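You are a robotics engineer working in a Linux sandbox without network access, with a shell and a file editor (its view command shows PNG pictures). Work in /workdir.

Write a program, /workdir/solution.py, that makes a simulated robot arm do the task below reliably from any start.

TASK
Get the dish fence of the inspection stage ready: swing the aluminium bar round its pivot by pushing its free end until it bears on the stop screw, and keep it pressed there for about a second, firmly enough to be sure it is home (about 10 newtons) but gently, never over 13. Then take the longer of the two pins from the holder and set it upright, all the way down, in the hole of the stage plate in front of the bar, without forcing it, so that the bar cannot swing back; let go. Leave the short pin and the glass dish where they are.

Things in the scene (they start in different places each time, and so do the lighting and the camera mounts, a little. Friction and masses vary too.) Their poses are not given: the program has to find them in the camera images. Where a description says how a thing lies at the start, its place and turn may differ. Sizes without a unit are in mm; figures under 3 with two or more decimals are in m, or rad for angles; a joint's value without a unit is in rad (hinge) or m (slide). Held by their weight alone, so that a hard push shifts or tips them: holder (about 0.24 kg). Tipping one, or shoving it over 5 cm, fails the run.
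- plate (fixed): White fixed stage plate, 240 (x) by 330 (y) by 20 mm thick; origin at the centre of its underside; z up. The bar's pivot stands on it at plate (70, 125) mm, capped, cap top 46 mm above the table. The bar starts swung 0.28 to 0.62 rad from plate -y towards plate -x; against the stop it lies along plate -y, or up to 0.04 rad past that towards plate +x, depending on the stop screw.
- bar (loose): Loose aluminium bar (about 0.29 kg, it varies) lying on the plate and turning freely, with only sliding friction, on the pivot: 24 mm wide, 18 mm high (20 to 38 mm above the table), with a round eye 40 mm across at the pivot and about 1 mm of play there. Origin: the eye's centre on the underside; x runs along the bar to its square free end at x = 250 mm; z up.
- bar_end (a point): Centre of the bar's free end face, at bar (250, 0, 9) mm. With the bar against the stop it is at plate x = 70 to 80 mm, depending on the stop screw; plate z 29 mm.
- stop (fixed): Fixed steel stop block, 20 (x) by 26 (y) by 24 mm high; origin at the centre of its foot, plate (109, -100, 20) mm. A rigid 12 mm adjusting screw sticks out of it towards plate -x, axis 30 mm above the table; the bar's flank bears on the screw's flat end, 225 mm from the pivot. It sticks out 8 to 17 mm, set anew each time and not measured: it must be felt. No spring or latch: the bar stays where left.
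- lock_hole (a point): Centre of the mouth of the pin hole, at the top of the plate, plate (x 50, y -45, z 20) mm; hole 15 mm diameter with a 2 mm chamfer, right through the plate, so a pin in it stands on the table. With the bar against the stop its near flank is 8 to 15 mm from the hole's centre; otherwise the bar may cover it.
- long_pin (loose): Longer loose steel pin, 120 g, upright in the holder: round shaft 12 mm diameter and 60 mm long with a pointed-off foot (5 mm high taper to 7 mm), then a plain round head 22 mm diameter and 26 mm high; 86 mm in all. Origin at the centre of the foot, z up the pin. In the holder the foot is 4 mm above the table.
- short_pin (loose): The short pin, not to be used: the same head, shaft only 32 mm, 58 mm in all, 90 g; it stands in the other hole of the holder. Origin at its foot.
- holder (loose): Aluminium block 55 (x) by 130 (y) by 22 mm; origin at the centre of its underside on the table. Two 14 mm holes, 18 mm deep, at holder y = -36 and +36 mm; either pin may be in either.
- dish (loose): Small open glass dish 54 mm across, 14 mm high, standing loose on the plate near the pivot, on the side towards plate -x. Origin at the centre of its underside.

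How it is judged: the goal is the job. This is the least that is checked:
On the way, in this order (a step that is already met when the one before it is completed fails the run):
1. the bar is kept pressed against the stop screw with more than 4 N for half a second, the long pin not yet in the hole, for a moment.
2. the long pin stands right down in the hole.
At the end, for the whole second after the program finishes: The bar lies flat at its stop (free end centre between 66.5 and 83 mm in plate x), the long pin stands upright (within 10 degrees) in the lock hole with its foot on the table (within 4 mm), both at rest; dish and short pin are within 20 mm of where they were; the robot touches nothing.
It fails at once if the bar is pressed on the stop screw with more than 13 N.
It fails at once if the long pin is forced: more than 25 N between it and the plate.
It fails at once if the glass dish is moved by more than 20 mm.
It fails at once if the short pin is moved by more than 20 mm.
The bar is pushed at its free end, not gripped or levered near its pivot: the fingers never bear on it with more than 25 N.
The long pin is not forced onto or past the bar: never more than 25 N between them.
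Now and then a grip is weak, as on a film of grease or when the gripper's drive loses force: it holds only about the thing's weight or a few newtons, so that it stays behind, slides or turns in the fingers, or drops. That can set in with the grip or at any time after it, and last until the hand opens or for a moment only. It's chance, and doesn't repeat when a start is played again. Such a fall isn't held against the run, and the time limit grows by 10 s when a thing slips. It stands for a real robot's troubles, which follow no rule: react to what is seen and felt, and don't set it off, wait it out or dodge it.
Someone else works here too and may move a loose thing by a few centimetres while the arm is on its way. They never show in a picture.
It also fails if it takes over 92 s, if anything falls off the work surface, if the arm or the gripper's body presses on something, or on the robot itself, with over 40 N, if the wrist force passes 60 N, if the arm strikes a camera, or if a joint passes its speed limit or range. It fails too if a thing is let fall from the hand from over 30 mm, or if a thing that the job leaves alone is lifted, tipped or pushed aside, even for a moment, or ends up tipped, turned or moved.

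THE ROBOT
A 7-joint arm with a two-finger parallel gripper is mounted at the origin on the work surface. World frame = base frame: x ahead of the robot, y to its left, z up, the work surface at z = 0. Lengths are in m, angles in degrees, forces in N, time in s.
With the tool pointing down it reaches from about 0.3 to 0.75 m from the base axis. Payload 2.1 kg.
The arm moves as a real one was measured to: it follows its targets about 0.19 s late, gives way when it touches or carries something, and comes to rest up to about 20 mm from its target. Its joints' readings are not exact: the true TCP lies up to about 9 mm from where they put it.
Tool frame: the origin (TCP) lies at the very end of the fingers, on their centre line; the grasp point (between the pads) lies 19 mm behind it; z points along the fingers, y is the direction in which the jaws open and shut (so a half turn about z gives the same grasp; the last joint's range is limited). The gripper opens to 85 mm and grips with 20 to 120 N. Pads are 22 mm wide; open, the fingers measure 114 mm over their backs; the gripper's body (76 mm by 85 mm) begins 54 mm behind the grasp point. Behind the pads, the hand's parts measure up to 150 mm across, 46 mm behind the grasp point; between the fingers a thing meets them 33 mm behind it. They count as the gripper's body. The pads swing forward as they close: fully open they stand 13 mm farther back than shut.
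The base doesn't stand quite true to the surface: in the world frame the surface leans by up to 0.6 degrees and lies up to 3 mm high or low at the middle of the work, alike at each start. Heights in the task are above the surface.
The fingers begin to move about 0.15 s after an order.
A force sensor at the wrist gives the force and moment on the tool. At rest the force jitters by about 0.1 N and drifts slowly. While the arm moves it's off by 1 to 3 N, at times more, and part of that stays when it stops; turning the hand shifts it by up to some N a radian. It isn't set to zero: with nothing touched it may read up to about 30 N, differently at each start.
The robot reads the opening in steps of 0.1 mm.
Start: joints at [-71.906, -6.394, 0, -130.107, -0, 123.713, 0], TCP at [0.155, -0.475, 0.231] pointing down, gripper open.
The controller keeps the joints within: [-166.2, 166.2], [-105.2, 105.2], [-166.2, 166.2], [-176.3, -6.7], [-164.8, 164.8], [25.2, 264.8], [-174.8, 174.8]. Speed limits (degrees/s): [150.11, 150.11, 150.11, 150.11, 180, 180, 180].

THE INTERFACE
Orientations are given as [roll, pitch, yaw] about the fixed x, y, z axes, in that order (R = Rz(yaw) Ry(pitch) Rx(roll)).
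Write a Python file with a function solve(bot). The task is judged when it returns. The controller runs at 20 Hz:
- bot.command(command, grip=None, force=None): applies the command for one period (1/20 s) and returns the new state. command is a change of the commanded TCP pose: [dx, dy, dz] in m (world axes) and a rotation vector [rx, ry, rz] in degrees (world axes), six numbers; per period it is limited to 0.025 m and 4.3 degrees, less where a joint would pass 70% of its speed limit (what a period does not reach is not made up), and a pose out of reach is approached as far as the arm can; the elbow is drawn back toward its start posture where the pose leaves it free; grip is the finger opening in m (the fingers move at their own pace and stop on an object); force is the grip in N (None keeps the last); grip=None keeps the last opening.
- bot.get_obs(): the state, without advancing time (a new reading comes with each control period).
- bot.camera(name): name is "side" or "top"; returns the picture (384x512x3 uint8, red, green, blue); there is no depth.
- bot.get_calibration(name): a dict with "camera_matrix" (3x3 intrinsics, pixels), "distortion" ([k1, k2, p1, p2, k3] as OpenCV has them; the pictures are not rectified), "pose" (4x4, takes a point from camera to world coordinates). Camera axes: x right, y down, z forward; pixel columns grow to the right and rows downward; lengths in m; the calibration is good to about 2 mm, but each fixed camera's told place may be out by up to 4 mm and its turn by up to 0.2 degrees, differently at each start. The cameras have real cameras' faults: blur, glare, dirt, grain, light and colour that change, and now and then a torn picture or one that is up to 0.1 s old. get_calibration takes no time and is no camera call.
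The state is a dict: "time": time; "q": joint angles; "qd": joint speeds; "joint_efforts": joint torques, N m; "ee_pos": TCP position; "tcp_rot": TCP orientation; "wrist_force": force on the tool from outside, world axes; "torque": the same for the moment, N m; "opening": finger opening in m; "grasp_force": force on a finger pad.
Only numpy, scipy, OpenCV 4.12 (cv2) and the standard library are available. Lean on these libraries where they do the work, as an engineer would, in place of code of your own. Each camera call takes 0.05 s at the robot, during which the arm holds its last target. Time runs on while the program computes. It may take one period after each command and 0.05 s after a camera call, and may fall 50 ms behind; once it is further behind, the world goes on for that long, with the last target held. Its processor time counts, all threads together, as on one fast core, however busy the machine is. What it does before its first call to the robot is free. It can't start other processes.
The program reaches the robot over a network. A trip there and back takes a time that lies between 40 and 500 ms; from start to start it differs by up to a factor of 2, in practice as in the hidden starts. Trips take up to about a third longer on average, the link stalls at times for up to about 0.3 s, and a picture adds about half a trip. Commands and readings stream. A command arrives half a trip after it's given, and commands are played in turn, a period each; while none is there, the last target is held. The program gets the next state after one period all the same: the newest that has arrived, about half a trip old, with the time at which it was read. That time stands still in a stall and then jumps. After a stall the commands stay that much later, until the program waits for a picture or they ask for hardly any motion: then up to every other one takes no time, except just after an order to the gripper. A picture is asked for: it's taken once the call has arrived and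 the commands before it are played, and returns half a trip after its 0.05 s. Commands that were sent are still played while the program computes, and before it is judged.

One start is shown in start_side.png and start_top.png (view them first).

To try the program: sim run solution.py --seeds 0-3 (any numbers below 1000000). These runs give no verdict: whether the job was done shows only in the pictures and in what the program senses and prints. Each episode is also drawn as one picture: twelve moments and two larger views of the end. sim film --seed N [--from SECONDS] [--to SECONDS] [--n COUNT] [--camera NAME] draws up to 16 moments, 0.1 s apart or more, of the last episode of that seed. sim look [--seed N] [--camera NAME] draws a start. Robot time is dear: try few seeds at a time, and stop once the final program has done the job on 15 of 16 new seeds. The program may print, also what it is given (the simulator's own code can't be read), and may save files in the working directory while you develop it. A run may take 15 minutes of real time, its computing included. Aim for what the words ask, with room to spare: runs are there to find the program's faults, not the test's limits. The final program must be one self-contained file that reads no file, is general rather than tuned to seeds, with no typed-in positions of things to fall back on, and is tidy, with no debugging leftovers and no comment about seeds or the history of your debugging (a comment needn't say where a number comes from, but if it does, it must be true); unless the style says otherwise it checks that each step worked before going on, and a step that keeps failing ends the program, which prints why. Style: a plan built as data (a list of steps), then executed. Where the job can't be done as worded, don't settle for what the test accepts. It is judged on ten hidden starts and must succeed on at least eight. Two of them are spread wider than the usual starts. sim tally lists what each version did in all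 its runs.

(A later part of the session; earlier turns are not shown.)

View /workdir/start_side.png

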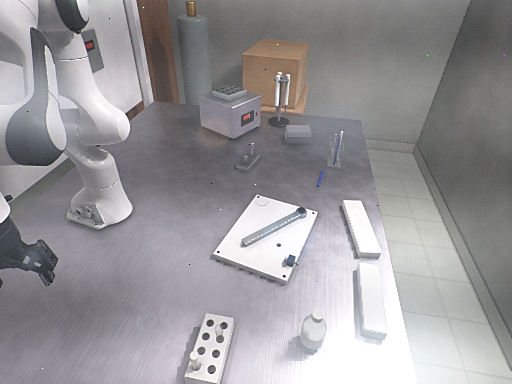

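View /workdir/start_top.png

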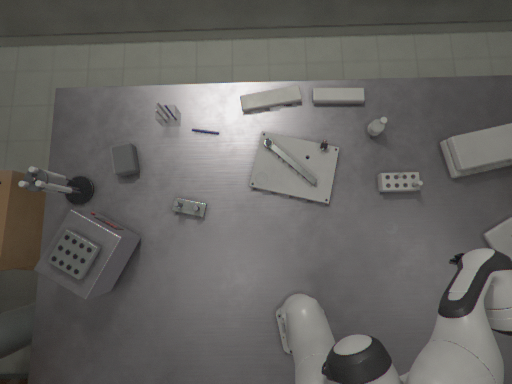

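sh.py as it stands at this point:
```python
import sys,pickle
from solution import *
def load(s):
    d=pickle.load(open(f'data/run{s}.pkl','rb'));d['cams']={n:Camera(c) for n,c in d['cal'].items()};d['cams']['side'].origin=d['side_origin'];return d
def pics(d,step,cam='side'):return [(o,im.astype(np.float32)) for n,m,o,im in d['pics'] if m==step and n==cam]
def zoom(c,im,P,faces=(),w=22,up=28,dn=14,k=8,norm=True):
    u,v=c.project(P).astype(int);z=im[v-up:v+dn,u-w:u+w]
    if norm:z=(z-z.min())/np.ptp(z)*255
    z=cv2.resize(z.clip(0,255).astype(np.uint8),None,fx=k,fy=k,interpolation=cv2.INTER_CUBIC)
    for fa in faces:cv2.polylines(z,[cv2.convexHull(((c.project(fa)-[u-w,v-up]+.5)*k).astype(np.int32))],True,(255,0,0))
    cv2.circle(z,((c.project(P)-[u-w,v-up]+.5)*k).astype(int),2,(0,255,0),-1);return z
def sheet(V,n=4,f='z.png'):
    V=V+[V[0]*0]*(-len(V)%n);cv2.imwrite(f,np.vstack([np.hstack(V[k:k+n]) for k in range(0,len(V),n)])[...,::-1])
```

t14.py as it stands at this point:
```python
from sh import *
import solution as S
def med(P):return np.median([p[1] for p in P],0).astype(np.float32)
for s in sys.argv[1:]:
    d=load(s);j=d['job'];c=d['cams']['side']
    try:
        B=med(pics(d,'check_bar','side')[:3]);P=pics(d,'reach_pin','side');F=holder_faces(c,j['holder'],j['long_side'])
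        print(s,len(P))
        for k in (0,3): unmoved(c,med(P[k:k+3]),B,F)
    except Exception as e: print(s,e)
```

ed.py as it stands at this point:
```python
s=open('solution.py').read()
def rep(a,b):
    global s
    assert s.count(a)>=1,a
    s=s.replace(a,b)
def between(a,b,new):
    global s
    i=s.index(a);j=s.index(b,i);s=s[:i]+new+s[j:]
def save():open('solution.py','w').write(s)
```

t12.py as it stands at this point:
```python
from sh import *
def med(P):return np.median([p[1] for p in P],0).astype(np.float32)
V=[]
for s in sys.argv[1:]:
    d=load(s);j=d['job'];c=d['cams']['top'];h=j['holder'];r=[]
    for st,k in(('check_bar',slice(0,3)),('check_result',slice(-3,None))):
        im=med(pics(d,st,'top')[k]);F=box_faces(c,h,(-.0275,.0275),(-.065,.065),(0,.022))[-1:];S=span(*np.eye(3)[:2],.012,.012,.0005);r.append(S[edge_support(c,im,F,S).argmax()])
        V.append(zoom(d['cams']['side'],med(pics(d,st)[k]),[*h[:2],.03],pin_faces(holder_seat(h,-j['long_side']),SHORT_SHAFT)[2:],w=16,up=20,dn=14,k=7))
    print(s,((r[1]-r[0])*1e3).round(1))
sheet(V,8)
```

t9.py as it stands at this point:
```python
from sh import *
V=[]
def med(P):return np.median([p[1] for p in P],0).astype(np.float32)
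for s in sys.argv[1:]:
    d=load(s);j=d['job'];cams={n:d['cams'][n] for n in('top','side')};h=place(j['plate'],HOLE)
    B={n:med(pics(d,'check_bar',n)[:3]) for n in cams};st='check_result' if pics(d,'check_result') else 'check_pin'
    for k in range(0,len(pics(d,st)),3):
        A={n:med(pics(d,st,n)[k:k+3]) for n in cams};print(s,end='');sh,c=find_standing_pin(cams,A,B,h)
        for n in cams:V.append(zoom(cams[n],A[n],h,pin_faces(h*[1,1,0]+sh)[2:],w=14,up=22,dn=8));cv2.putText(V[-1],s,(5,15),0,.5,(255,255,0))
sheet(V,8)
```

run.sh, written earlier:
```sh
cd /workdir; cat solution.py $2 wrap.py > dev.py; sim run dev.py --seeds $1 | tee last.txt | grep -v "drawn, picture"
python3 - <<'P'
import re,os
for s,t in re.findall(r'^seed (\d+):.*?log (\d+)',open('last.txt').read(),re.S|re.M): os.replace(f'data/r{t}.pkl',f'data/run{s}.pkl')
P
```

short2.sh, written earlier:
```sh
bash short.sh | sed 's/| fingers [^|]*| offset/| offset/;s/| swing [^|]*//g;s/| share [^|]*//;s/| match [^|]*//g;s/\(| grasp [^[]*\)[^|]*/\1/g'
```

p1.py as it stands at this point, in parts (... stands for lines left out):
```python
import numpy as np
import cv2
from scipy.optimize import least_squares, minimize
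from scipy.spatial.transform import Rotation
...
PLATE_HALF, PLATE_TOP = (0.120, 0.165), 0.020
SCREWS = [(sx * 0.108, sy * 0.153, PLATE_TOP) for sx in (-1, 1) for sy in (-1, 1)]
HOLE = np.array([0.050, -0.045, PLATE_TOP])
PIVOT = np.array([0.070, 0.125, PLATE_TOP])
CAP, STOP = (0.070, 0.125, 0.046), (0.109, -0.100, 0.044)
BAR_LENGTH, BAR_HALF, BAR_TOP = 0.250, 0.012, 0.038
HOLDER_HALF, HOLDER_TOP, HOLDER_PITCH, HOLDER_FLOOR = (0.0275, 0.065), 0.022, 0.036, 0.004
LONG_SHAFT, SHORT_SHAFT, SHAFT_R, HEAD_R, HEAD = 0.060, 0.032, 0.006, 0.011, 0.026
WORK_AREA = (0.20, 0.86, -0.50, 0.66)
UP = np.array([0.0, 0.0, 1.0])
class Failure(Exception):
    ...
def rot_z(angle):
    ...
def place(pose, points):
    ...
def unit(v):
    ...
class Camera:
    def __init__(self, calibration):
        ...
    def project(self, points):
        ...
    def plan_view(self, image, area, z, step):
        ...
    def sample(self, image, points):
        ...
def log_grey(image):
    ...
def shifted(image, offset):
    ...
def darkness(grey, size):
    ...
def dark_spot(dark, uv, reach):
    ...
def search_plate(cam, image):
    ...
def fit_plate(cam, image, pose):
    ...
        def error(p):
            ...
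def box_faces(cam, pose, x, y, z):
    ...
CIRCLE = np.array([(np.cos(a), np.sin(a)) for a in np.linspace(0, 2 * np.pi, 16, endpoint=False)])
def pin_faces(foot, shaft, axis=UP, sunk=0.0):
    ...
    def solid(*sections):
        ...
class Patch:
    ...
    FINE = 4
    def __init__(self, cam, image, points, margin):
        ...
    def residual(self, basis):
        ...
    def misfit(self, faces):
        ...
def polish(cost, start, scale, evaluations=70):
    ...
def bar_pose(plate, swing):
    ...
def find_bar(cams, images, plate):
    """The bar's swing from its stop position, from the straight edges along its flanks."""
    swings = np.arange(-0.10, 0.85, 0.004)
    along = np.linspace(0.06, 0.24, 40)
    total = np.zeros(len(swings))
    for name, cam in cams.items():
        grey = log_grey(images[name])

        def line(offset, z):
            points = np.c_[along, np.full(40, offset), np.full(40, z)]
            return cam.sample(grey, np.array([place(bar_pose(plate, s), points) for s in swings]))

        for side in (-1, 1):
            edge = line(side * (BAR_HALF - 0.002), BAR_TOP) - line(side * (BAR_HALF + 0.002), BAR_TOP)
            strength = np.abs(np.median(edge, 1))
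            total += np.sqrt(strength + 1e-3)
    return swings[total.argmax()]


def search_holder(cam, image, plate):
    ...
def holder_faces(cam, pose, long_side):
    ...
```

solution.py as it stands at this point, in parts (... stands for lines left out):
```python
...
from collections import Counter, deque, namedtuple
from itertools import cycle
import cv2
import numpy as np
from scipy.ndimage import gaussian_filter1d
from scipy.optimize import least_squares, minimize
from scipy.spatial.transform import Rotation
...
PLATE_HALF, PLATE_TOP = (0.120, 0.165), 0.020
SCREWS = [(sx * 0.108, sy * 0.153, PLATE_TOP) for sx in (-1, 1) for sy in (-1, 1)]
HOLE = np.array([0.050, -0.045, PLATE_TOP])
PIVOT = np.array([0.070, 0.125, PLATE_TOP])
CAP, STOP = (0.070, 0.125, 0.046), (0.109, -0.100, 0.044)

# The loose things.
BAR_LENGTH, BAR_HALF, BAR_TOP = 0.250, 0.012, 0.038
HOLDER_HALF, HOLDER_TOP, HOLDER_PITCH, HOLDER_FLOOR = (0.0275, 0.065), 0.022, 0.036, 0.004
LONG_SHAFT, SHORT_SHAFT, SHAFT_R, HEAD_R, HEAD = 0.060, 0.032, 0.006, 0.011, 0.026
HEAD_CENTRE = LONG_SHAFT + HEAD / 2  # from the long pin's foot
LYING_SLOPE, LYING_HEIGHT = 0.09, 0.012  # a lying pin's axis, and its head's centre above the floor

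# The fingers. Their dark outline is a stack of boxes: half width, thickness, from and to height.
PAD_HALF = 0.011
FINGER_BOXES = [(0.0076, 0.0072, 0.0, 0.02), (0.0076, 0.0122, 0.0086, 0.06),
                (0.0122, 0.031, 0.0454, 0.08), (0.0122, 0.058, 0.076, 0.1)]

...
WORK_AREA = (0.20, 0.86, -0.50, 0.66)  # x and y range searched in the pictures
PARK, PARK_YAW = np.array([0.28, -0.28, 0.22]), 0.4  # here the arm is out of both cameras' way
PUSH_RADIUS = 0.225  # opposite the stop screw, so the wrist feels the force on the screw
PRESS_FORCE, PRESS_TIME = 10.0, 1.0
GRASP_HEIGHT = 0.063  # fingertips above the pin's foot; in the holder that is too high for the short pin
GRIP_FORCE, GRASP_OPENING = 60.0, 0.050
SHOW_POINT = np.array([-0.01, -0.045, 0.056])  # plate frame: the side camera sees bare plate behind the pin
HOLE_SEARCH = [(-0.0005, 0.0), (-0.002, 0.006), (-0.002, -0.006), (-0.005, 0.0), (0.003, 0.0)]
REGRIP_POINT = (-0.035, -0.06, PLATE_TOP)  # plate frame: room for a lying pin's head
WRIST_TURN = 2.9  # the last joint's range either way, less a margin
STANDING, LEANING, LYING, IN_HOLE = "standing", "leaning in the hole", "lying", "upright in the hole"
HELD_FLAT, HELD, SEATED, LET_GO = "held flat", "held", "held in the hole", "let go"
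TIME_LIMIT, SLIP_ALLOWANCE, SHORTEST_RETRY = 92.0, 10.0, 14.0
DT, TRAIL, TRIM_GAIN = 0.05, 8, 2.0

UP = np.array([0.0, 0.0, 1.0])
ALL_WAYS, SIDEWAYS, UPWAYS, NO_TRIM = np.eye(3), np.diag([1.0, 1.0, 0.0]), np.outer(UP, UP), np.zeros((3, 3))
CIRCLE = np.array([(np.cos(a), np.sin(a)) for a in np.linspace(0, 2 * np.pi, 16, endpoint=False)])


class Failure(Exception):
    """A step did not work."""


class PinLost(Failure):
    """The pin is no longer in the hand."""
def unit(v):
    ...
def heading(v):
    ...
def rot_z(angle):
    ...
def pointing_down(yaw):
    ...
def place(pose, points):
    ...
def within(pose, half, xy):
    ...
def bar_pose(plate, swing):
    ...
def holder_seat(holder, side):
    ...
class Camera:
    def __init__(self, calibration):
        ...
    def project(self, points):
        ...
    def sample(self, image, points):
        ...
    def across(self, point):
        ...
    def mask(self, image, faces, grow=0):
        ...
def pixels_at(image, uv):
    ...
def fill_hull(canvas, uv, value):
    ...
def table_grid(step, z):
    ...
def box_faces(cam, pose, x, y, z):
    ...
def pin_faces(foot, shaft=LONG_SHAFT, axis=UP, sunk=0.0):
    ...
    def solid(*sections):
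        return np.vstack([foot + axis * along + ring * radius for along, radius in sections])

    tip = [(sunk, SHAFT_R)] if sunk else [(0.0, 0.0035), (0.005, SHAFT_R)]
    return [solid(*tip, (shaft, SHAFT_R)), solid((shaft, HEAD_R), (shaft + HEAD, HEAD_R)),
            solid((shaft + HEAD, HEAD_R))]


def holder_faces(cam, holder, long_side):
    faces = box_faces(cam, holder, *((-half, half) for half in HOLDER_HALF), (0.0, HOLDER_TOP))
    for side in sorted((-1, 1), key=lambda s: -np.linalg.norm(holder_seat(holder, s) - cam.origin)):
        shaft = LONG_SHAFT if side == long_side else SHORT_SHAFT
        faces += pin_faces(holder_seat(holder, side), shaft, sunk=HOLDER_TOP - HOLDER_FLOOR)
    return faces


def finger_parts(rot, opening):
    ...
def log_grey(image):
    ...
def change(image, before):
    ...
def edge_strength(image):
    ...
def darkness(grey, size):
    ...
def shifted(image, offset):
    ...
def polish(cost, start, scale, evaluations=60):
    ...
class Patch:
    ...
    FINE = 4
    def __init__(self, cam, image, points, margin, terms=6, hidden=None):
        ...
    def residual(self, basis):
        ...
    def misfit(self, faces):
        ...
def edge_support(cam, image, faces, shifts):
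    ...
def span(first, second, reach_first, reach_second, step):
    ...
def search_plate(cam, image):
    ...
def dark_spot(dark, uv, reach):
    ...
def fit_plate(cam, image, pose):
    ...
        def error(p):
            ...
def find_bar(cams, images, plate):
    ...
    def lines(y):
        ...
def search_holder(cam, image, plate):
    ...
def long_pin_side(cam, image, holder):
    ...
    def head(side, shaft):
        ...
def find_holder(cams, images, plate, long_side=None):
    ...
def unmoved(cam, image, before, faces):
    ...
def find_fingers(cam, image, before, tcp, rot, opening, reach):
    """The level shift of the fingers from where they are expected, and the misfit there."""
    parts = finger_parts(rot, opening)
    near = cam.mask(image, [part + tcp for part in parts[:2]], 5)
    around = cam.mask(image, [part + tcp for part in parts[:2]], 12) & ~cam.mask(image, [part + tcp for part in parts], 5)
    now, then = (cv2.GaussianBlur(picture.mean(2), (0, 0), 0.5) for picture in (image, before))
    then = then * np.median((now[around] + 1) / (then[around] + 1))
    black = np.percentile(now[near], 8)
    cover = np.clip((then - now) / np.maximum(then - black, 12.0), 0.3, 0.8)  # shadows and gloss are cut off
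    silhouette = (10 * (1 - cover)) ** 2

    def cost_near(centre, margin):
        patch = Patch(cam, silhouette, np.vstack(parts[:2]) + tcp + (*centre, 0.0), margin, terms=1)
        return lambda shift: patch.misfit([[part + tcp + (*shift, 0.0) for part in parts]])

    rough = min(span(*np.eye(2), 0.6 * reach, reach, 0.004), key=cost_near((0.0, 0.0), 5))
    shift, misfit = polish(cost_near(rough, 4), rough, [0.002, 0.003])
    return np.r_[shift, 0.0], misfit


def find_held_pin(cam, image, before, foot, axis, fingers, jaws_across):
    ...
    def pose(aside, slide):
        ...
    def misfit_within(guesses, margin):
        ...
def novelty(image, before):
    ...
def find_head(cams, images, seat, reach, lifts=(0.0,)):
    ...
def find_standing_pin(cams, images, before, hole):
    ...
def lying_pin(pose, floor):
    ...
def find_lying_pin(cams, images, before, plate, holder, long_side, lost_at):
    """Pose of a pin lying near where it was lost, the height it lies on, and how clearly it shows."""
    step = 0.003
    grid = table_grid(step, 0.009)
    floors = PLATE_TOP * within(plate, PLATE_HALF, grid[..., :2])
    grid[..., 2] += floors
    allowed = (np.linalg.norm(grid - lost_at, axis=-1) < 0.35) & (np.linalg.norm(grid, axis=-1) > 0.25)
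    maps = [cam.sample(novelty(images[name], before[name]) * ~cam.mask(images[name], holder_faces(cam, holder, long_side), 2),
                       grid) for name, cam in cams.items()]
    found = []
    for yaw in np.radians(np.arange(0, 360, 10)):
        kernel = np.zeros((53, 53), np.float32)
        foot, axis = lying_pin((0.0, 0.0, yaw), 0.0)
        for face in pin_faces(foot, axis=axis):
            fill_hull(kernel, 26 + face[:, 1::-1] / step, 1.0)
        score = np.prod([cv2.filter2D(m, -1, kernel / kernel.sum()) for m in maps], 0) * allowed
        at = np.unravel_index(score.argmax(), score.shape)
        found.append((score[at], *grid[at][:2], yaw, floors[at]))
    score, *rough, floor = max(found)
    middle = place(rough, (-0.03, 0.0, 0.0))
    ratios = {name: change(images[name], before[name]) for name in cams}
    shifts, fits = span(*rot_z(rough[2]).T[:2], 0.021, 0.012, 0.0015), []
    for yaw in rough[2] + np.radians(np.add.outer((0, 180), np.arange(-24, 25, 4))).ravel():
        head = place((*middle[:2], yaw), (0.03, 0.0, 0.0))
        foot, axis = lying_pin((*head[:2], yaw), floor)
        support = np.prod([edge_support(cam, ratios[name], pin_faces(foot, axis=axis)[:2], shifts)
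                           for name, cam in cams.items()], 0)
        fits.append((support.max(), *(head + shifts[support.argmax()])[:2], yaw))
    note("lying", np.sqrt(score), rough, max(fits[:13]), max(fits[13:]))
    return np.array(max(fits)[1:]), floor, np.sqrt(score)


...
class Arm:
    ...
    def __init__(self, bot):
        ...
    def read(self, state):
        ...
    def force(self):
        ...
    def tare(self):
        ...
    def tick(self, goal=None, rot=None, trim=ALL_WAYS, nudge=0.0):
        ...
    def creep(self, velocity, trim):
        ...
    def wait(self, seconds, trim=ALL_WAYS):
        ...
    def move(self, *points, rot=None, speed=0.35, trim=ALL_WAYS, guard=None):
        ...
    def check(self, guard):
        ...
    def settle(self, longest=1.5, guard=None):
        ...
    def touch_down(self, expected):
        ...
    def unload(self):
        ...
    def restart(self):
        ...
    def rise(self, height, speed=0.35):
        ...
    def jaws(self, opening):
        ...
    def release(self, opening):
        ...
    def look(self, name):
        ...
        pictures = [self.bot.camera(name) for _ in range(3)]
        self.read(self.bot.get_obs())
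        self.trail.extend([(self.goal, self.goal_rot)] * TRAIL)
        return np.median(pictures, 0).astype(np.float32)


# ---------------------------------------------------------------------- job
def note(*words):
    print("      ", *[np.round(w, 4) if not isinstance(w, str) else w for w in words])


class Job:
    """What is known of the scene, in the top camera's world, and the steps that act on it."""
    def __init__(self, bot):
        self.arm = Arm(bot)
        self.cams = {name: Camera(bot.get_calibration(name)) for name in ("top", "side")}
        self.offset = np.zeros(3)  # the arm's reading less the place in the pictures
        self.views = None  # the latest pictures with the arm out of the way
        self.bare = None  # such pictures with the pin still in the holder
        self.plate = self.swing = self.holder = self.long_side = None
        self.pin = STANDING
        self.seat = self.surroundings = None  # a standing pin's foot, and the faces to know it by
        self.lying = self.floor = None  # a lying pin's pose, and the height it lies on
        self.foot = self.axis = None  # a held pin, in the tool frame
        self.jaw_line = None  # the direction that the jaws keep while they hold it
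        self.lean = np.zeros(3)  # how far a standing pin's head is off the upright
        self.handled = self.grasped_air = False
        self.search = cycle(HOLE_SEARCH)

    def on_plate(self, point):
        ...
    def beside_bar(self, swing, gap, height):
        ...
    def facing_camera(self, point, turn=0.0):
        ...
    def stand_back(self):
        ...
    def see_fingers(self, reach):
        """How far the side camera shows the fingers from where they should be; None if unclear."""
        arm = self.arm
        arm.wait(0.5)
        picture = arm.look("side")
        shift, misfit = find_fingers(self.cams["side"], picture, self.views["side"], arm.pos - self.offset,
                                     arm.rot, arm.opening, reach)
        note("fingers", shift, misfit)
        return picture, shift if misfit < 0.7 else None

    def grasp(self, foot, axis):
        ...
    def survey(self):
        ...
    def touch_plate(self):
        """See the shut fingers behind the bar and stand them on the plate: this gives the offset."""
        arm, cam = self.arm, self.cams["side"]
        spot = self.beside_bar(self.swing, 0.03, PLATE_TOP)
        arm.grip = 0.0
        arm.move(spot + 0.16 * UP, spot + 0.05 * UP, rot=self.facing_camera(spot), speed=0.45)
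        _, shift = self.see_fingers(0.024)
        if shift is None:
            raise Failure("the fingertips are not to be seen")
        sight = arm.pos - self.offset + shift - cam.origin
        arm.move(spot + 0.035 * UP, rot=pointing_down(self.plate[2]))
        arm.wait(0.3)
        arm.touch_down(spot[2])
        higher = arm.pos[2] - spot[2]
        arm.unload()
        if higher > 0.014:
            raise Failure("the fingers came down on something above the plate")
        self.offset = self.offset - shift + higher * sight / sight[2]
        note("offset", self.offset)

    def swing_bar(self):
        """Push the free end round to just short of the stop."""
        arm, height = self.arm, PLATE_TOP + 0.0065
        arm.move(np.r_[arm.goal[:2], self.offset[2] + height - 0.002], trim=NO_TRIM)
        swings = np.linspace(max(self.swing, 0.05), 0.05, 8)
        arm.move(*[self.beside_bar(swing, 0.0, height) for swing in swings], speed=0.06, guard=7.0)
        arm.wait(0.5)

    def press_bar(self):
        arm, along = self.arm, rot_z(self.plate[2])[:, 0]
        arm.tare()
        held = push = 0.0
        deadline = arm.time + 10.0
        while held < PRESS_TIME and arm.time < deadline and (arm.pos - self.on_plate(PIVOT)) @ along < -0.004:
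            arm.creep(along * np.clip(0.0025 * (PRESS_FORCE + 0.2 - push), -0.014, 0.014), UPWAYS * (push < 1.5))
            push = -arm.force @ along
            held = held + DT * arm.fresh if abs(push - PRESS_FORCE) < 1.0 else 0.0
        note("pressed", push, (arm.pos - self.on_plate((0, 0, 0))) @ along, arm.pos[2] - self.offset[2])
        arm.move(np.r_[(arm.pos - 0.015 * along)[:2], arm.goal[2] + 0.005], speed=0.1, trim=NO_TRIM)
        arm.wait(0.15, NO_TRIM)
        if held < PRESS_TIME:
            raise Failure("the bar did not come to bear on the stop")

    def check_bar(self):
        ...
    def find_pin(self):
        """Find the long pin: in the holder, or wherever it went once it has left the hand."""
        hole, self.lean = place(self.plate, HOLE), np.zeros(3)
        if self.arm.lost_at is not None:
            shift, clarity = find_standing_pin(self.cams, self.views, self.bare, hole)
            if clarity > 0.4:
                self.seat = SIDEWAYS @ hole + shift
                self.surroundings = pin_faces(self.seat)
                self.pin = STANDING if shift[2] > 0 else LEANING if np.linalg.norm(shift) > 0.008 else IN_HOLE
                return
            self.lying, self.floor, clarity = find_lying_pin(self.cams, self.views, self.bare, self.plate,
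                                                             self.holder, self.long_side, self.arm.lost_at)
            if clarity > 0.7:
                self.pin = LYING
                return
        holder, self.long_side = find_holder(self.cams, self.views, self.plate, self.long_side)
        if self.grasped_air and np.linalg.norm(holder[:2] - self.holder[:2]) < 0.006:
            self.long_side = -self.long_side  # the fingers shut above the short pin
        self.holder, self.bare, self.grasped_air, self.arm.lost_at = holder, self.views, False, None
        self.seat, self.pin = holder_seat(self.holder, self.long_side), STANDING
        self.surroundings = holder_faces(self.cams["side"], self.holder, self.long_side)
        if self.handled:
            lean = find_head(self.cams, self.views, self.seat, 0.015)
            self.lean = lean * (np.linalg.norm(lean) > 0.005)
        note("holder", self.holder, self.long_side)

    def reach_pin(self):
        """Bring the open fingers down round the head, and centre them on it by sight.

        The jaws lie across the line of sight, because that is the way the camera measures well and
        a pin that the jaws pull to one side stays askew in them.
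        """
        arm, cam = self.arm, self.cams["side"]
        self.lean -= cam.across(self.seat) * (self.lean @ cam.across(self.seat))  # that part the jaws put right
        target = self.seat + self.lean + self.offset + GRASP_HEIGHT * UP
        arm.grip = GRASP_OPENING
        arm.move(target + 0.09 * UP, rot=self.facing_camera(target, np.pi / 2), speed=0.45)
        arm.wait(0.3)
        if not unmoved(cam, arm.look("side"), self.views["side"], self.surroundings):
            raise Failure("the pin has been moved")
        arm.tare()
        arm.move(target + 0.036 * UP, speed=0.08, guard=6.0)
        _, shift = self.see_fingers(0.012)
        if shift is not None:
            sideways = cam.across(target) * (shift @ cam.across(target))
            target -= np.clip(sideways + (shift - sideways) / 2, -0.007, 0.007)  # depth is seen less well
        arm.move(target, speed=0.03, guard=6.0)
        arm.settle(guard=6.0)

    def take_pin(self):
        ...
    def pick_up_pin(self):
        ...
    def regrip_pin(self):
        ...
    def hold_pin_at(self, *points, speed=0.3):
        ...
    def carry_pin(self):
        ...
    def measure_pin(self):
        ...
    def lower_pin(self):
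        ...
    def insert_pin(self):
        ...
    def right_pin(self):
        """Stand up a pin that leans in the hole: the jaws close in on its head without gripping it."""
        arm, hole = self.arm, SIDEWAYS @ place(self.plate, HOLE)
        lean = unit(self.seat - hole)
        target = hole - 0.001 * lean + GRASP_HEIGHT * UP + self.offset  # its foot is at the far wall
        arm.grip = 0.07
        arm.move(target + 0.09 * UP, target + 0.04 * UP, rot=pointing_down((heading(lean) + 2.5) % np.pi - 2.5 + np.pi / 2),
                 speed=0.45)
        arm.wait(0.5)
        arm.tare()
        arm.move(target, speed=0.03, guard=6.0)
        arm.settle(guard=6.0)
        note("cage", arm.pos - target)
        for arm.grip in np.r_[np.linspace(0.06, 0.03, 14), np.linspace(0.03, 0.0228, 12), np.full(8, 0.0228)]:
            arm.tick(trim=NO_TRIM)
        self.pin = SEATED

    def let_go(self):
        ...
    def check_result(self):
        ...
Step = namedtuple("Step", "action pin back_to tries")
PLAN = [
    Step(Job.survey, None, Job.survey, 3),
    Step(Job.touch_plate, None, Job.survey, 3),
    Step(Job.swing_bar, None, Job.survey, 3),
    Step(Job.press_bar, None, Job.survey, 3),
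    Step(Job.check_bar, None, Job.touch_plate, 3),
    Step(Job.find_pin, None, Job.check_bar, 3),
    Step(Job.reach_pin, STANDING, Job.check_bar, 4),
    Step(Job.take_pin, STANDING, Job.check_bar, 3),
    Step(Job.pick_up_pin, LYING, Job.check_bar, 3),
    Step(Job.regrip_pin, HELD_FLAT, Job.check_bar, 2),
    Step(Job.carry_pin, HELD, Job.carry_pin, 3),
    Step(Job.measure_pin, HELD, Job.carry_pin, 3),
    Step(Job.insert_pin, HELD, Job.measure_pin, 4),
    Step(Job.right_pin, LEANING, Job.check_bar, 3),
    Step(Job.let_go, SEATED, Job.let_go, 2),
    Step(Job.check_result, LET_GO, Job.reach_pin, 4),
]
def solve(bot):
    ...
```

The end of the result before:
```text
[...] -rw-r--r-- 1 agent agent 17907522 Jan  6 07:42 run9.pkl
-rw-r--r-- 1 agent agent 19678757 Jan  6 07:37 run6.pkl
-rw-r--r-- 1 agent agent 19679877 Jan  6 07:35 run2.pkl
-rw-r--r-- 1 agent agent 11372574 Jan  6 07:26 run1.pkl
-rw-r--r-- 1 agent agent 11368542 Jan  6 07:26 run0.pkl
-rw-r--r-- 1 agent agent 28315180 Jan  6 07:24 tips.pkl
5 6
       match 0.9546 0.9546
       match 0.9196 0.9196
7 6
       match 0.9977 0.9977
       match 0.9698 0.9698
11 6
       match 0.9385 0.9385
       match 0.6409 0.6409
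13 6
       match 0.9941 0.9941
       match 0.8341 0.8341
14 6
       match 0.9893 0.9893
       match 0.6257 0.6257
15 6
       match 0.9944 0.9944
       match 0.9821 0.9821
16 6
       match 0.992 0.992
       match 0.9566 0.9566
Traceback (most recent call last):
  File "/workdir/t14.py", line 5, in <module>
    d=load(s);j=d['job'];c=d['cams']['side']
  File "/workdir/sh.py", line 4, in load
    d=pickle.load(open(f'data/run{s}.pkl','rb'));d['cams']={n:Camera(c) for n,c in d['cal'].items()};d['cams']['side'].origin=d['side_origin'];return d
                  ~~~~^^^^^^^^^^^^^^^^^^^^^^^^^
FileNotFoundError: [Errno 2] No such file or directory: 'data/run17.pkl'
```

```bash
cd /workdir && cat > t14.py <<'P'
from sh import *
def med(P):return np.median([p[1] for p in P],0).astype(np.float32)
def m(cam,image,before,faces):
    uv, reach = cam.project(np.vstack(faces)), 10
    (u0, v0), (u1, v1) = np.floor(uv.min(0)).astype(int), np.ceil(uv.max(0)).astype(int) + 1
    match = cv2.matchTemplate(edge_strength(image)[v0 - reach:v1 + reach, u0 - reach:u1 + reach],edge_strength(before)[v0:v1, u0:u1], cv2.TM_CCOEFF_NORMED)
    return np.round([match[reach,reach],match.max()],2)
for s in sys.argv[1:]:
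    d=load(s);j=d['job'];c=d['cams']['side']
    B=med(pics(d,'check_bar','side')[:3]);P=pics(d,'reach_pin','side');F=holder_faces(c,j['holder'],j['long_side'])
    A=med(P[3:6]);
    fake=[]
    for sh in ((.02,0,0),(0,.02,0),(.014,.014,0),(.014,-.014,0)):
        o=c.project(holder_seat(j['holder'],1)+sh)-c.project(holder_seat(j['holder'],1))
        fake.append(m(c,cv2.warpAffine(A,np.float32([[1,0,o[0]],[0,1,o[1]]]),(512,384)),B,F[:-6]))
    print(s,m(c,med(P[:3]),B,F[:-6]),m(c,A,B,F),m(c,A,B,F[:-6]),*fake)
P
python3 t14.py 5 7 11 13 14 15 16 21 22 23 24 25 27 28
cat > t15.py <<'P'
from sh import *
d=load(26);print(d['marks'])
P=[p for p in d['pics'] if p[0]=='top'];print([(p[1],round(p[2]['time'])) for p in P])
sheet([P[k][3] for k in (3,6,len(P)-1)],3)
P
python3 t15.py
```

View /workdir/z.png

```text
5 [0.99 0.99] [0.92 0.92] [0.95 0.95] [-0.01  0.93] [0.4  0.89] [0.13 0.85] [0.17 0.87]
7 [1. 1.] [0.97 0.97] [0.99 0.99] [0.3  0.91] [0.21 0.88] [0.2  0.87] [0.25 0.97]
11 [0.94 0.94] [0.64 0.64] [0.91 0.91] [0.23 0.79] [0.32 0.85] [0.27 0.82] [0.32 0.86]
13 [0.99 0.99] [0.83 0.83] [0.99 0.99] [0.   0.95] [0.24 0.9 ] [0.13 0.89] [0.15 0.85]
14 [0.99 0.99] [0.63 0.63] [0.95 0.95] [0.02 0.83] [0.22 0.91] [0.06 0.9 ] [0.05 0.87]
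15 [1. 1.] [0.98 0.98] [0.99 0.99] [0.2  0.84] [0.45 0.88] [0.2  0.86] [0.28 0.92]
16 [0.99 0.99] [0.96 0.96] [0.99 0.99] [0.06 0.88] [0.53 0.95] [-0.09  0.86] [-0.07  0.88]
21 [0.85 0.85] [0.64 0.64] [0.78 0.78] [0.28 0.72] [0.27 0.77] [0.17 0.72] [0.33 0.75]
22 [0.99 0.99] [0.91 0.91] [0.98 0.98] [0.28 0.91] [0.4 0.9] [0.36 0.92] [0.36 0.94]
23 [0.95 0.95] [0.93 0.93] [0.93 0.93] [0.16 0.88] [0.46 0.91] [0.05 0.88] [-0.04  0.86]
24 [0.98 0.98] [0.76 0.76] [0.97 0.97] [-0.    0.88] [0.21 0.94] [0.04 0.88] [0.1  0.89]
25 [0.95 0.95] [0.93 0.93] [0.92 0.92] [0.1  0.75] [0.15 0.79] [0.22 0.79] [0.08 0.87]
27 [0.98 0.98] [0.68 0.69] [0.96 0.96] [0.2  0.84] [0.4  0.93] [0.26 0.88] [0.33 0.92]
28 [0.99 0.99] [0.97 0.97] [0.97 0.97] [0.09 0.83] [0.19 0.85] [0.12 0.87] [0.23 0.96]
[('survey', 0.0), ('touch_plate', 1.2667), ('swing_bar', 8.3083), ('press_bar', 11.7083), ('check_bar', 16.5083), ('find_pin', 19.6833), ('reach_pin', 20.1083), ('take_pin', 28.1333), ('carry_pin', 31.3833), ('check_bar', 33.6333), ('find_pin', 37.0583), ('pick_up_pin', 37.4917), ('check_bar', 43.3917), ('find_pin', 46.8667), ('pick_up_pin', 47.2), ('check_bar', 52.8417), ('find_pin', 56.3167), ('pick_up_pin', 56.8167)]
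[('survey', 0), ('survey', 0), ('survey', 1), ('check_bar', 19), ('check_bar', 19), ('check_bar', 19), ('check_bar', 36), ('check_bar', 36), ('check_bar', 36), ('check_bar', 46), ('check_bar', 46), ('check_bar', 46), ('check_bar', 55), ('check_bar', 56), ('check_bar', 56)]
```

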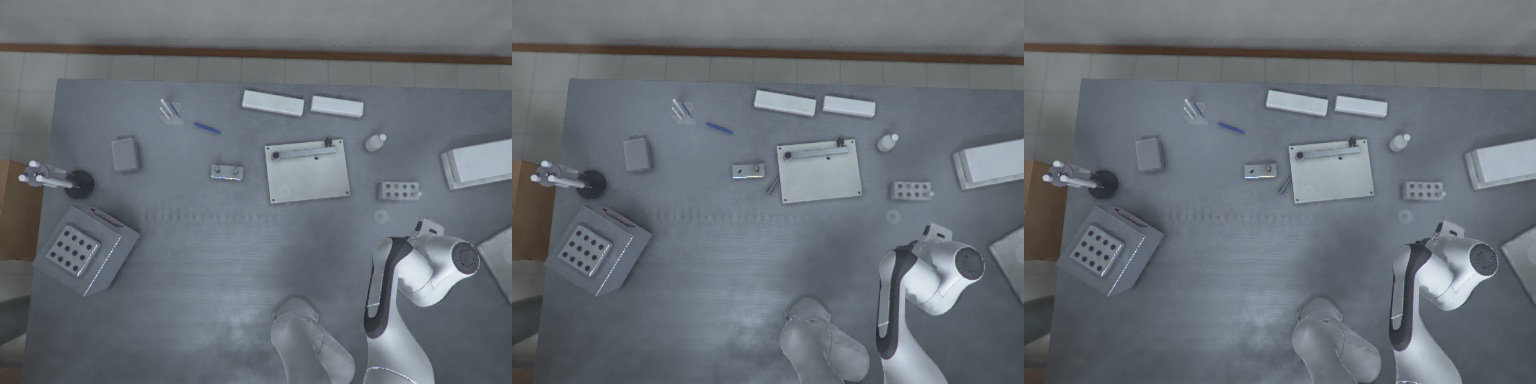

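```bash
cd /workdir && cat x9.py; cat > t15.py <<'P'
from sh import *
d=load(26);L=d['L'];j=d['job']
for r in L[(L[:,0]>28)&(L[:,0]<34)][::3]: print(r[0].round(2),(r[4:7]*1e3).round(),r[7:10].round(1),r[-5].round(4))
print(j['holder'],j['long_side'],j['offset'])
P
python3 t15.py
```

```text

_cp=Job.carry_pin;_n=[0]
def carry_pin(job):
    if not _n[0]:
        _n[0]=1;arm=job.arm;u=.5+(job.plate[0]*1e4)%.5
        p=job.on_plate((-.02,-.02,.045)) if u<.5 else job.on_plate((-.0,.215,.025))
        if u<.5:arm.move(job.on_plate((0,.15,.14)))
        arm.move(p+.063*UP,rot=Rotation.from_rotvec([.2*np.cos(u*40),.2*np.sin(u*40),0])*arm.goal_rot);arm.wait(.4)
        arm.grip=.03;arm.wait(.5);arm.grip=0.;arm.wait(1)
    _cp(job)
PLAN[:]=[s._replace(action=carry_pin if s.action is _cp else s.action,back_to=carry_pin if s.back_to is _cp else s.back_to) for s in PLAN]
28.03 [573. 314.  73.] [ 3.7 -1.9 -3.4] 0.05
28.18 [573. 314.  72.] [ 3.8 -2.  -3.4] 0.05
28.33 [573. 314.  72.] [ 3.7 -1.9 -3.4] 0.05
28.48 [573. 314.  72.] [ 3.7 -1.8 -3.5] 0.0474
28.63 [573. 314.  72.] [ 3.6 -1.8 -3.5] 0.0415
28.78 [573. 314.  72.] [ 3.7 -1.9 -3.4] 0.0355
28.93 [573. 314.  72.] [ 3.8 -1.8 -3.3] 0.0295
29.08 [573. 314.  72.] [ 3.6 -1.9 -3.5] 0.0235
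29.23 [573. 314.  72.] [ 3.  -2.4 -0.7] 0.02
29.38 [573. 314.  72.] [ 3.  -2.2 -0.7] 0.02
29.53 [573. 314.  72.] [ 2.9 -2.3 -0.2] 0.02
29.68 [573. 314.  72.] [ 2.9 -2.3  0. ] 0.02
29.83 [573. 314.  72.] [ 3.2 -2.1 -2.2] 0.02
29.98 [573. 314.  72.] [ 3.2 -2.2 -2.8] 0.02
30.13 [573. 314.  72.] [ 3.3 -2.1 -4.3] 0.02
30.28 [573. 314.  73.] [ 3.5 -1.7 -5. ] 0.02
30.43 [575. 315.  76.] [ 3.5 -2.3 -4.8] 0.02
30.58 [577. 316.  82.] [ 3.2 -2.4 -4.6] 0.02
30.73 [578. 316.  88.] [ 3.6 -2.  -4.6] 0.02
30.88 [577. 316.  93.] [ 3.4 -2.  -4.9] 0.02
31.03 [576. 316.  96.] [ 3.5 -1.8 -4.4] 0.02
31.18 [574. 315.  98.] [ 4.  -2.  -5.2] 0.02
31.33 [573. 314. 106.] [ 3.4 -1.6 -5.8] 0.02
31.48 [572. 313. 123.] [ 3.3 -1.4 -4.6] 0.02
31.63 [572. 313. 139.] [ 3.4 -2.  -3.4] 0.02
31.78 [573. 308. 142.] [ 3.8 -1.  -3.3] 0.02
31.93 [572. 289. 132.] [ 4.2 -0.4 -4.6] 0.02
32.08 [568. 253. 119.] [ 3.4  0.4 -4.8] 0.02
32.23 [563. 216. 107.] [ 2.8 -1.2 -5.5] 0.02
32.38 [558. 182.  98.] [ 3.7 -2.8 -4.9] 0.02
32.53 [554. 163.  92.] [ 3.  -2.9 -5.5] 0.02
32.68 [552. 160.  91.] [ 3.4 -1.6 -5. ] 0.02
32.83 [553. 160.  92.] [ 3.6 -2.  -4.7] 0.02
32.98 [554. 160.  94.] [ 3.5 -1.9 -4.7] 0.0205
33.13 [555. 160.  95.] [ 3.6 -1.9 -3.7] 0.03
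33.28 [556. 160.  96.] [ 4.  -2.2 -3.7] 0.03
33.43 [556. 160.  96.] [ 4.  -2.1 -3.8] 0.03
33.58 [556. 159.  95.] [ 3.8 -2.  -3.8] 0.0154
33.73 [555. 159.  94.] [ 3.5 -1.9 -3.4] 0.0
33.88 [555. 159.  94.] [ 3.4 -2.2 -3.9] 0.0
[ 0.55994305  0.28776373 -0.07846593] 1 [ 0.00696382 -0.00950482  0.00509275]
```

```bash
cd /workdir && cat > c1.py <<'P'
from ed import *
import ed,re
ed.s=re.sub(r'\n +note\(.*','',ed.s)
between('def note(*words)','class Job','')
rep('BAR_LENGTH, BAR_HALF, BAR_TOP = 0.250, 0.012, 0.038','BAR_HALF, BAR_TOP = 0.012, 0.038')
rep('''LYING_SLOPE,''','''LYING_SLOPE,''')
rep('''STANDING, LEANING, LYING, IN_HOLE = "standing", "leaning in the hole", "lying", "upright in the hole"
HELD_FLAT, HELD, SEATED, LET_GO = "held flat", "held", "held in the hole", "let go"
TIME_LIMIT, SLIP_ALLOWANCE, SHORTEST_RETRY = 92.0, 10.0, 14.0
DT, TRAIL, TRIM_GAIN = 0.05, 8, 2.0
''','''TIME_LIMIT, SLIP_ALLOWANCE, SHORTEST_RETRY = 92.0, 10.0, 14.0
DT = 0.05
TRAIL, TRIM_GAIN = 8, 2.0  # goals remembered, since the arm follows late; share of its error trimmed per second

# The states of the long pin.
STANDING, LEANING, LYING, IN_HOLE = "standing", "leaning in the hole", "lying", "upright in the hole"
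HELD_FLAT, HELD, SEATED, LET_GO = "held flat", "held", "between the jaws in the hole", "let go"
''')
rep('''    around = cam.mask(image, [part + tcp for part in parts[:2]], 12) & ~cam.mask(image, [part + tcp for part in parts], 5)
''','''    around = cam.mask(image, placed[:2], 12) & ~cam.mask(image, placed, 5)
''')
rep('''    near = cam.mask(image, [part + tcp for part in parts[:2]], 5)
''','''    placed = [part + tcp for part in parts]
    near = cam.mask(image, placed[:2], 5)
''')
rep('''    parts = finger_parts(rot, opening)
    placed = [part + tcp for part in parts]
''','''    parts = [part + tcp for part in finger_parts(rot, opening)]
''')
rep('placed[:2]','parts[:2]');rep('cam.mask(image, placed, 5)','cam.mask(image, parts, 5)')
rep('np.vstack(parts[:2]) + tcp + (*centre, 0.0)','np.vstack(parts[:2]) + (*centre, 0.0)')
rep('[[part + tcp + (*shift, 0.0) for part in parts]]','[[part + (*shift, 0.0) for part in parts]]')
rep('''    maps = [cam.sample(novelty(images[name], before[name]) * ~cam.mask(images[name], holder_faces(cam, holder, long_side), 2),
                       grid) for name, cam in cams.items()]
''','''    maps = []
    for name, cam in cams.items():
        off_holder = ~cam.mask(images[name], holder_faces(cam, holder, long_side), 2)
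        maps.append(cam.sample(novelty(images[name], before[name]) * off_holder, grid))
''')
rep('''    middle = place(rough, (-0.03, 0.0, 0.0))
''','''    to_head = np.array([LONG_SHAFT / 2, 0.0, 0.0])  # from the pin's middle to its head's centre
    middle = place(rough, -to_head)
''')
rep('place((*middle[:2], yaw), (0.03, 0.0, 0.0))','place((*middle[:2], yaw), to_head)')
rep('''        arm.move(target + 0.09 * UP, target + 0.04 * UP, rot=pointing_down((heading(lean) + 2.5) % np.pi - 2.5 + np.pi / 2),
                 speed=0.45)
''','''        arm.move(target + 0.09 * UP, target + 0.04 * UP, rot=pointing_down(yaw), speed=0.45)
''')
rep('''        arm.grip = 0.07
''','''        yaw = (heading(lean) + 2.5) % np.pi - 2.5 + np.pi / 2  # jaws along the lean, within the wrist's range
        arm.grip = 0.07
''')
# moved check
rep('''        self.surroundings = holder_faces(self.cams["side"], self.holder, self.long_side)
''','''        self.landmark = holder_block(self.cams["side"], self.holder)
''')
rep('self.surroundings = pin_faces(self.seat)','self.landmark = pin_faces(self.seat)[:1]')
rep('''def holder_faces(cam, holder, long_side):
    faces = box_faces(cam, holder, *((-half, half) for half in HOLDER_HALF), (0.0, HOLDER_TOP))
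''','''def holder_block(cam, holder):
    return box_faces(cam, holder, *((-half, half) for half in HOLDER_HALF), (0.0, HOLDER_TOP))


def holder_faces(cam, holder, long_side):
    faces = holder_block(cam, holder)
''')
rep('self.seat = self.surroundings = None','self.seat = self.landmark = None')
rep('''        arm.wait(0.3)
        if not unmoved(cam, arm.look("side"), self.views["side"], self.surroundings):
            raise Failure("the pin has been moved")
        arm.tare()
        arm.move(target + 0.036 * UP, speed=0.08, guard=6.0)
        _, shift = self.see_fingers(0.012)
''','''        arm.wait(0.5)
        arm.tare()
        arm.move(target + 0.036 * UP, speed=0.08, guard=6.0)
        picture, shift = self.see_fingers(0.012)
        if not unmoved(cam, picture, self.views["side"], self.landmark):
            raise Failure("the pin has been moved")
''')
rep('''        arm.wait(0.15, NO_TRIM)
        if held < PRESS_TIME:
            raise Failure("the bar did not come to bear on the stop")
''','''        arm.wait(0.15, NO_TRIM)
        if held < PRESS_TIME:
            raise Failure("the bar did not come to bear on the stop")
        print(f"         held the bar on the stop with {push:.1f} N for {held:.1f} s")
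''')
for name,doc in dict(
 survey="Find the plate and the bar, and tie the side camera to the top one.",
 press_bar="Push on until the wrist feels the wanted force, keep it there, and back off.",
 check_bar="Take new pictures and see that the bar lies at its stop.",
 take_pin="Grip the standing pin's head and draw it straight up.",
 let_go="Open the fingers and take them straight up.",
 check_result="See that the bar is still at its stop and the pin upright and right down in the hole.").items():
    rep(f'    def {name}(self):\n',f'    def {name}(self):\n        """{doc}"""\n')
save()
P
python3 c1.py; awk 'length>120{print FILENAME": "FNR": "length}' solution.py; python3 -m pyflakes solution.py 2>&1|head; python3 - <<'P'
import re,collections
s=open('/workdir/solution.py').read()
c=collections.Counter(re.findall(r'[A-Za-z_]\w*',s))
for n in set(re.findall(r'\b[A-Z_]{2,}\b',s))|set(re.findall(r'def (\w+)',s)):
    if c[n]<2:print(n)
P
grep -n "note\|surroundings" solution.py
cat > x10.py <<'P'

_fp=Job.find_pin;_m=[0]
def find_pin(job):
    _fp(job)
    if not _m[0] and int(job.plate[0]*1e4)%2==0:
        _m[0]=1;c=job.cams['side'];sh=np.array([.02,-.02,0]);o=c.project(job.seat+sh)-c.project(job.seat)
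        job.views=dict(job.views,side=cv2.warpAffine(job.views['side'],np.float32([[1,0,o[0]],[0,1,o[1]]]),(512,384)))
        job.holder=job.holder+sh;job.seat=job.seat+sh;job.landmark=holder_block(c,job.holder);print('FAKE MOVE')
PLAN[:]=[s._replace(action=find_pin) if s.action is _fp else s for s in PLAN]
P
bash run.sh 29-32 x10.py | bash short2.sh; echo; python3 t12.py 29 30 31 32; python3 t9.py 29 30 31 32
```

View /workdir/z.png

```text
INTER_AREA
TM_CCOEFF_NORMED
MORPH_ELLIPSE
INTER_LINEAR
MORPH_BLACKHAT
BORDER_REPLICATE
INTER_NEAREST


seed 29: ran (63.89 s) |  {'wrist_N': 11.44, 'joint_speed': 0.4} | held the bar on the stop with 10.2 N for 1.0 s | 16.4 s check_bar | FAKE MOVE | 19.3 s reach_pin | failed: the pin has been moved | 24.7 s check_bar | 28.7 s reach_pin | 45.3 s insert_pin | 56.6 s check_result | Done

seed 30: ran (52.28 s) |  {'wrist_N': 11.13, 'joint_speed': 0.4} | held the bar on the stop with 9.8 N for 1.0 s | 16.2 s check_bar | 19.0 s reach_pin | 34.2 s insert_pin | 45.2 s check_result | Done

seed 31: ran (49.18 s) |  {'wrist_N': 11.64, 'joint_speed': 0.41} | held the bar on the stop with 10.1 N for 1.0 s | 16.1 s check_bar | 19.1 s reach_pin | 33.8 s insert_pin | 44.8 s check_result | Done

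seed 32: stopped at 92.01 s: out of time (92.01 s) |  {'wrist_N': 11.21, 'joint_speed': 0.38} | held the bar on the stop with 9.9 N for 1.0 s | 16.9 s check_bar | 19.6 s reach_pin | 36.1 s insert_pin | failed: the pin did not go into the hole | 56.5 s insert_pin | failed: the pin did not go into the hole | 77.1 s insert_pin | 4 run
29 [1.  1.5 0. ]
30 [0.5 1.5 0. ]
31 [2. 0. 0.]
293031
Traceback (most recent call last):
  File "/workdir/t12.py", line 5, in <module>
    d=load(s);j=d['job'];c=d['cams']['top'];h=j['holder'];r=[]
  File "/workdir/sh.py", line 4, in load
    d=pickle.load(open(f'data/run{s}.pkl','rb'));d['cams']={n:Camera(c) for n,c in d['cal'].items()};d['cams']['side'].origin=d['side_origin'];return d
                  ~~~~^^^^^^^^^^^^^^^^^^^^^^^^^
FileNotFoundError: [Errno 2] No such file or directory: 'data/run32.pkl'
Traceback (most recent call last):
  File "/workdir/t9.py", line 5, in <module>
    d=load(s);j=d['job'];cams={n:d['cams'][n] for n in('top','side')};h=place(j['plate'],HOLE)
  File "/workdir/sh.py", line 4, in load
    d=pickle.load(open(f'data/run{s}.pkl','rb'));d['cams']={n:Camera(c) for n,c in d['cal'].items()};d['cams']['side'].origin=d['side_origin'];return d
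                  ~~~~^^^^^^^^^^^^^^^^^^^^^^^^^
FileNotFoundError: [Errno 2] No such file or directory: 'data/run32.pkl'
```

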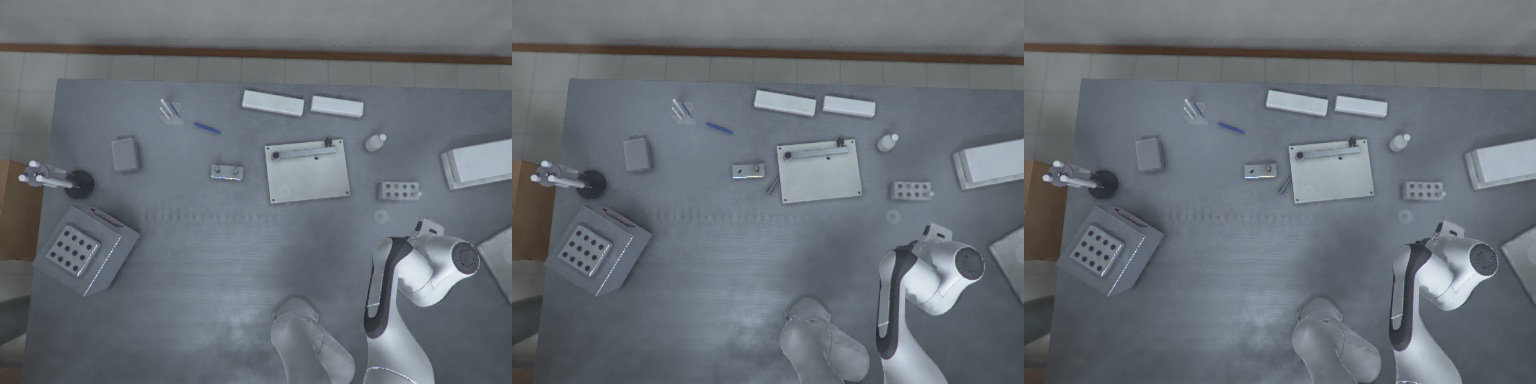

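```bash
cd /workdir && tail -32 last.txt; sim film --seed 32 --from 24 --to 56 --n 16 --camera side
```

```text
     33.8 s  insert_pin
     41.9 s  let_go
     44.8 s  check_result
    Done: the bar is at its stop and the long pin stands in the lock hole.
    log 31201746
seed 32: stopped at 92.01 s: out of time (92.01 s, 0.67 s of it while the program computed)
  peaks (forces smoothed over 0.04 s; joint_speed as a share of its limit): {'wrist_N': 11.21, 'joint_speed': 0.38}
  printed:
      0.0 s  survey
      0.9 s  touch_plate
      8.2 s  swing_bar
     12.3 s  press_bar
             held the bar on the stop with 9.9 N for 1.0 s
     16.9 s  check_bar
     19.6 s  find_pin
     19.6 s  reach_pin
     28.3 s  take_pin
     31.5 s  carry_pin
     34.7 s  measure_pin
     36.1 s  insert_pin
             failed: the pin did not go into the hole
     54.1 s  measure_pin
     56.5 s  insert_pin
             failed: the pin did not go into the hole
     74.7 s  measure_pin
     77.1 s  insert_pin
     89.7 s  let_go
seed 29 drawn, picture: /workdir/pics/film_89_29.png
seed 30 drawn, picture: /workdir/pics/film_89_30.png
seed 31 drawn, picture: /workdir/pics/film_89_31.png
seed 32 drawn, picture: /workdir/pics/film_89_32.png
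4 run
picture: /workdir/pics/part_2_32.png
```

View /workdir/pics/part_2_32.png

View /workdir/pics/film_89_32.png

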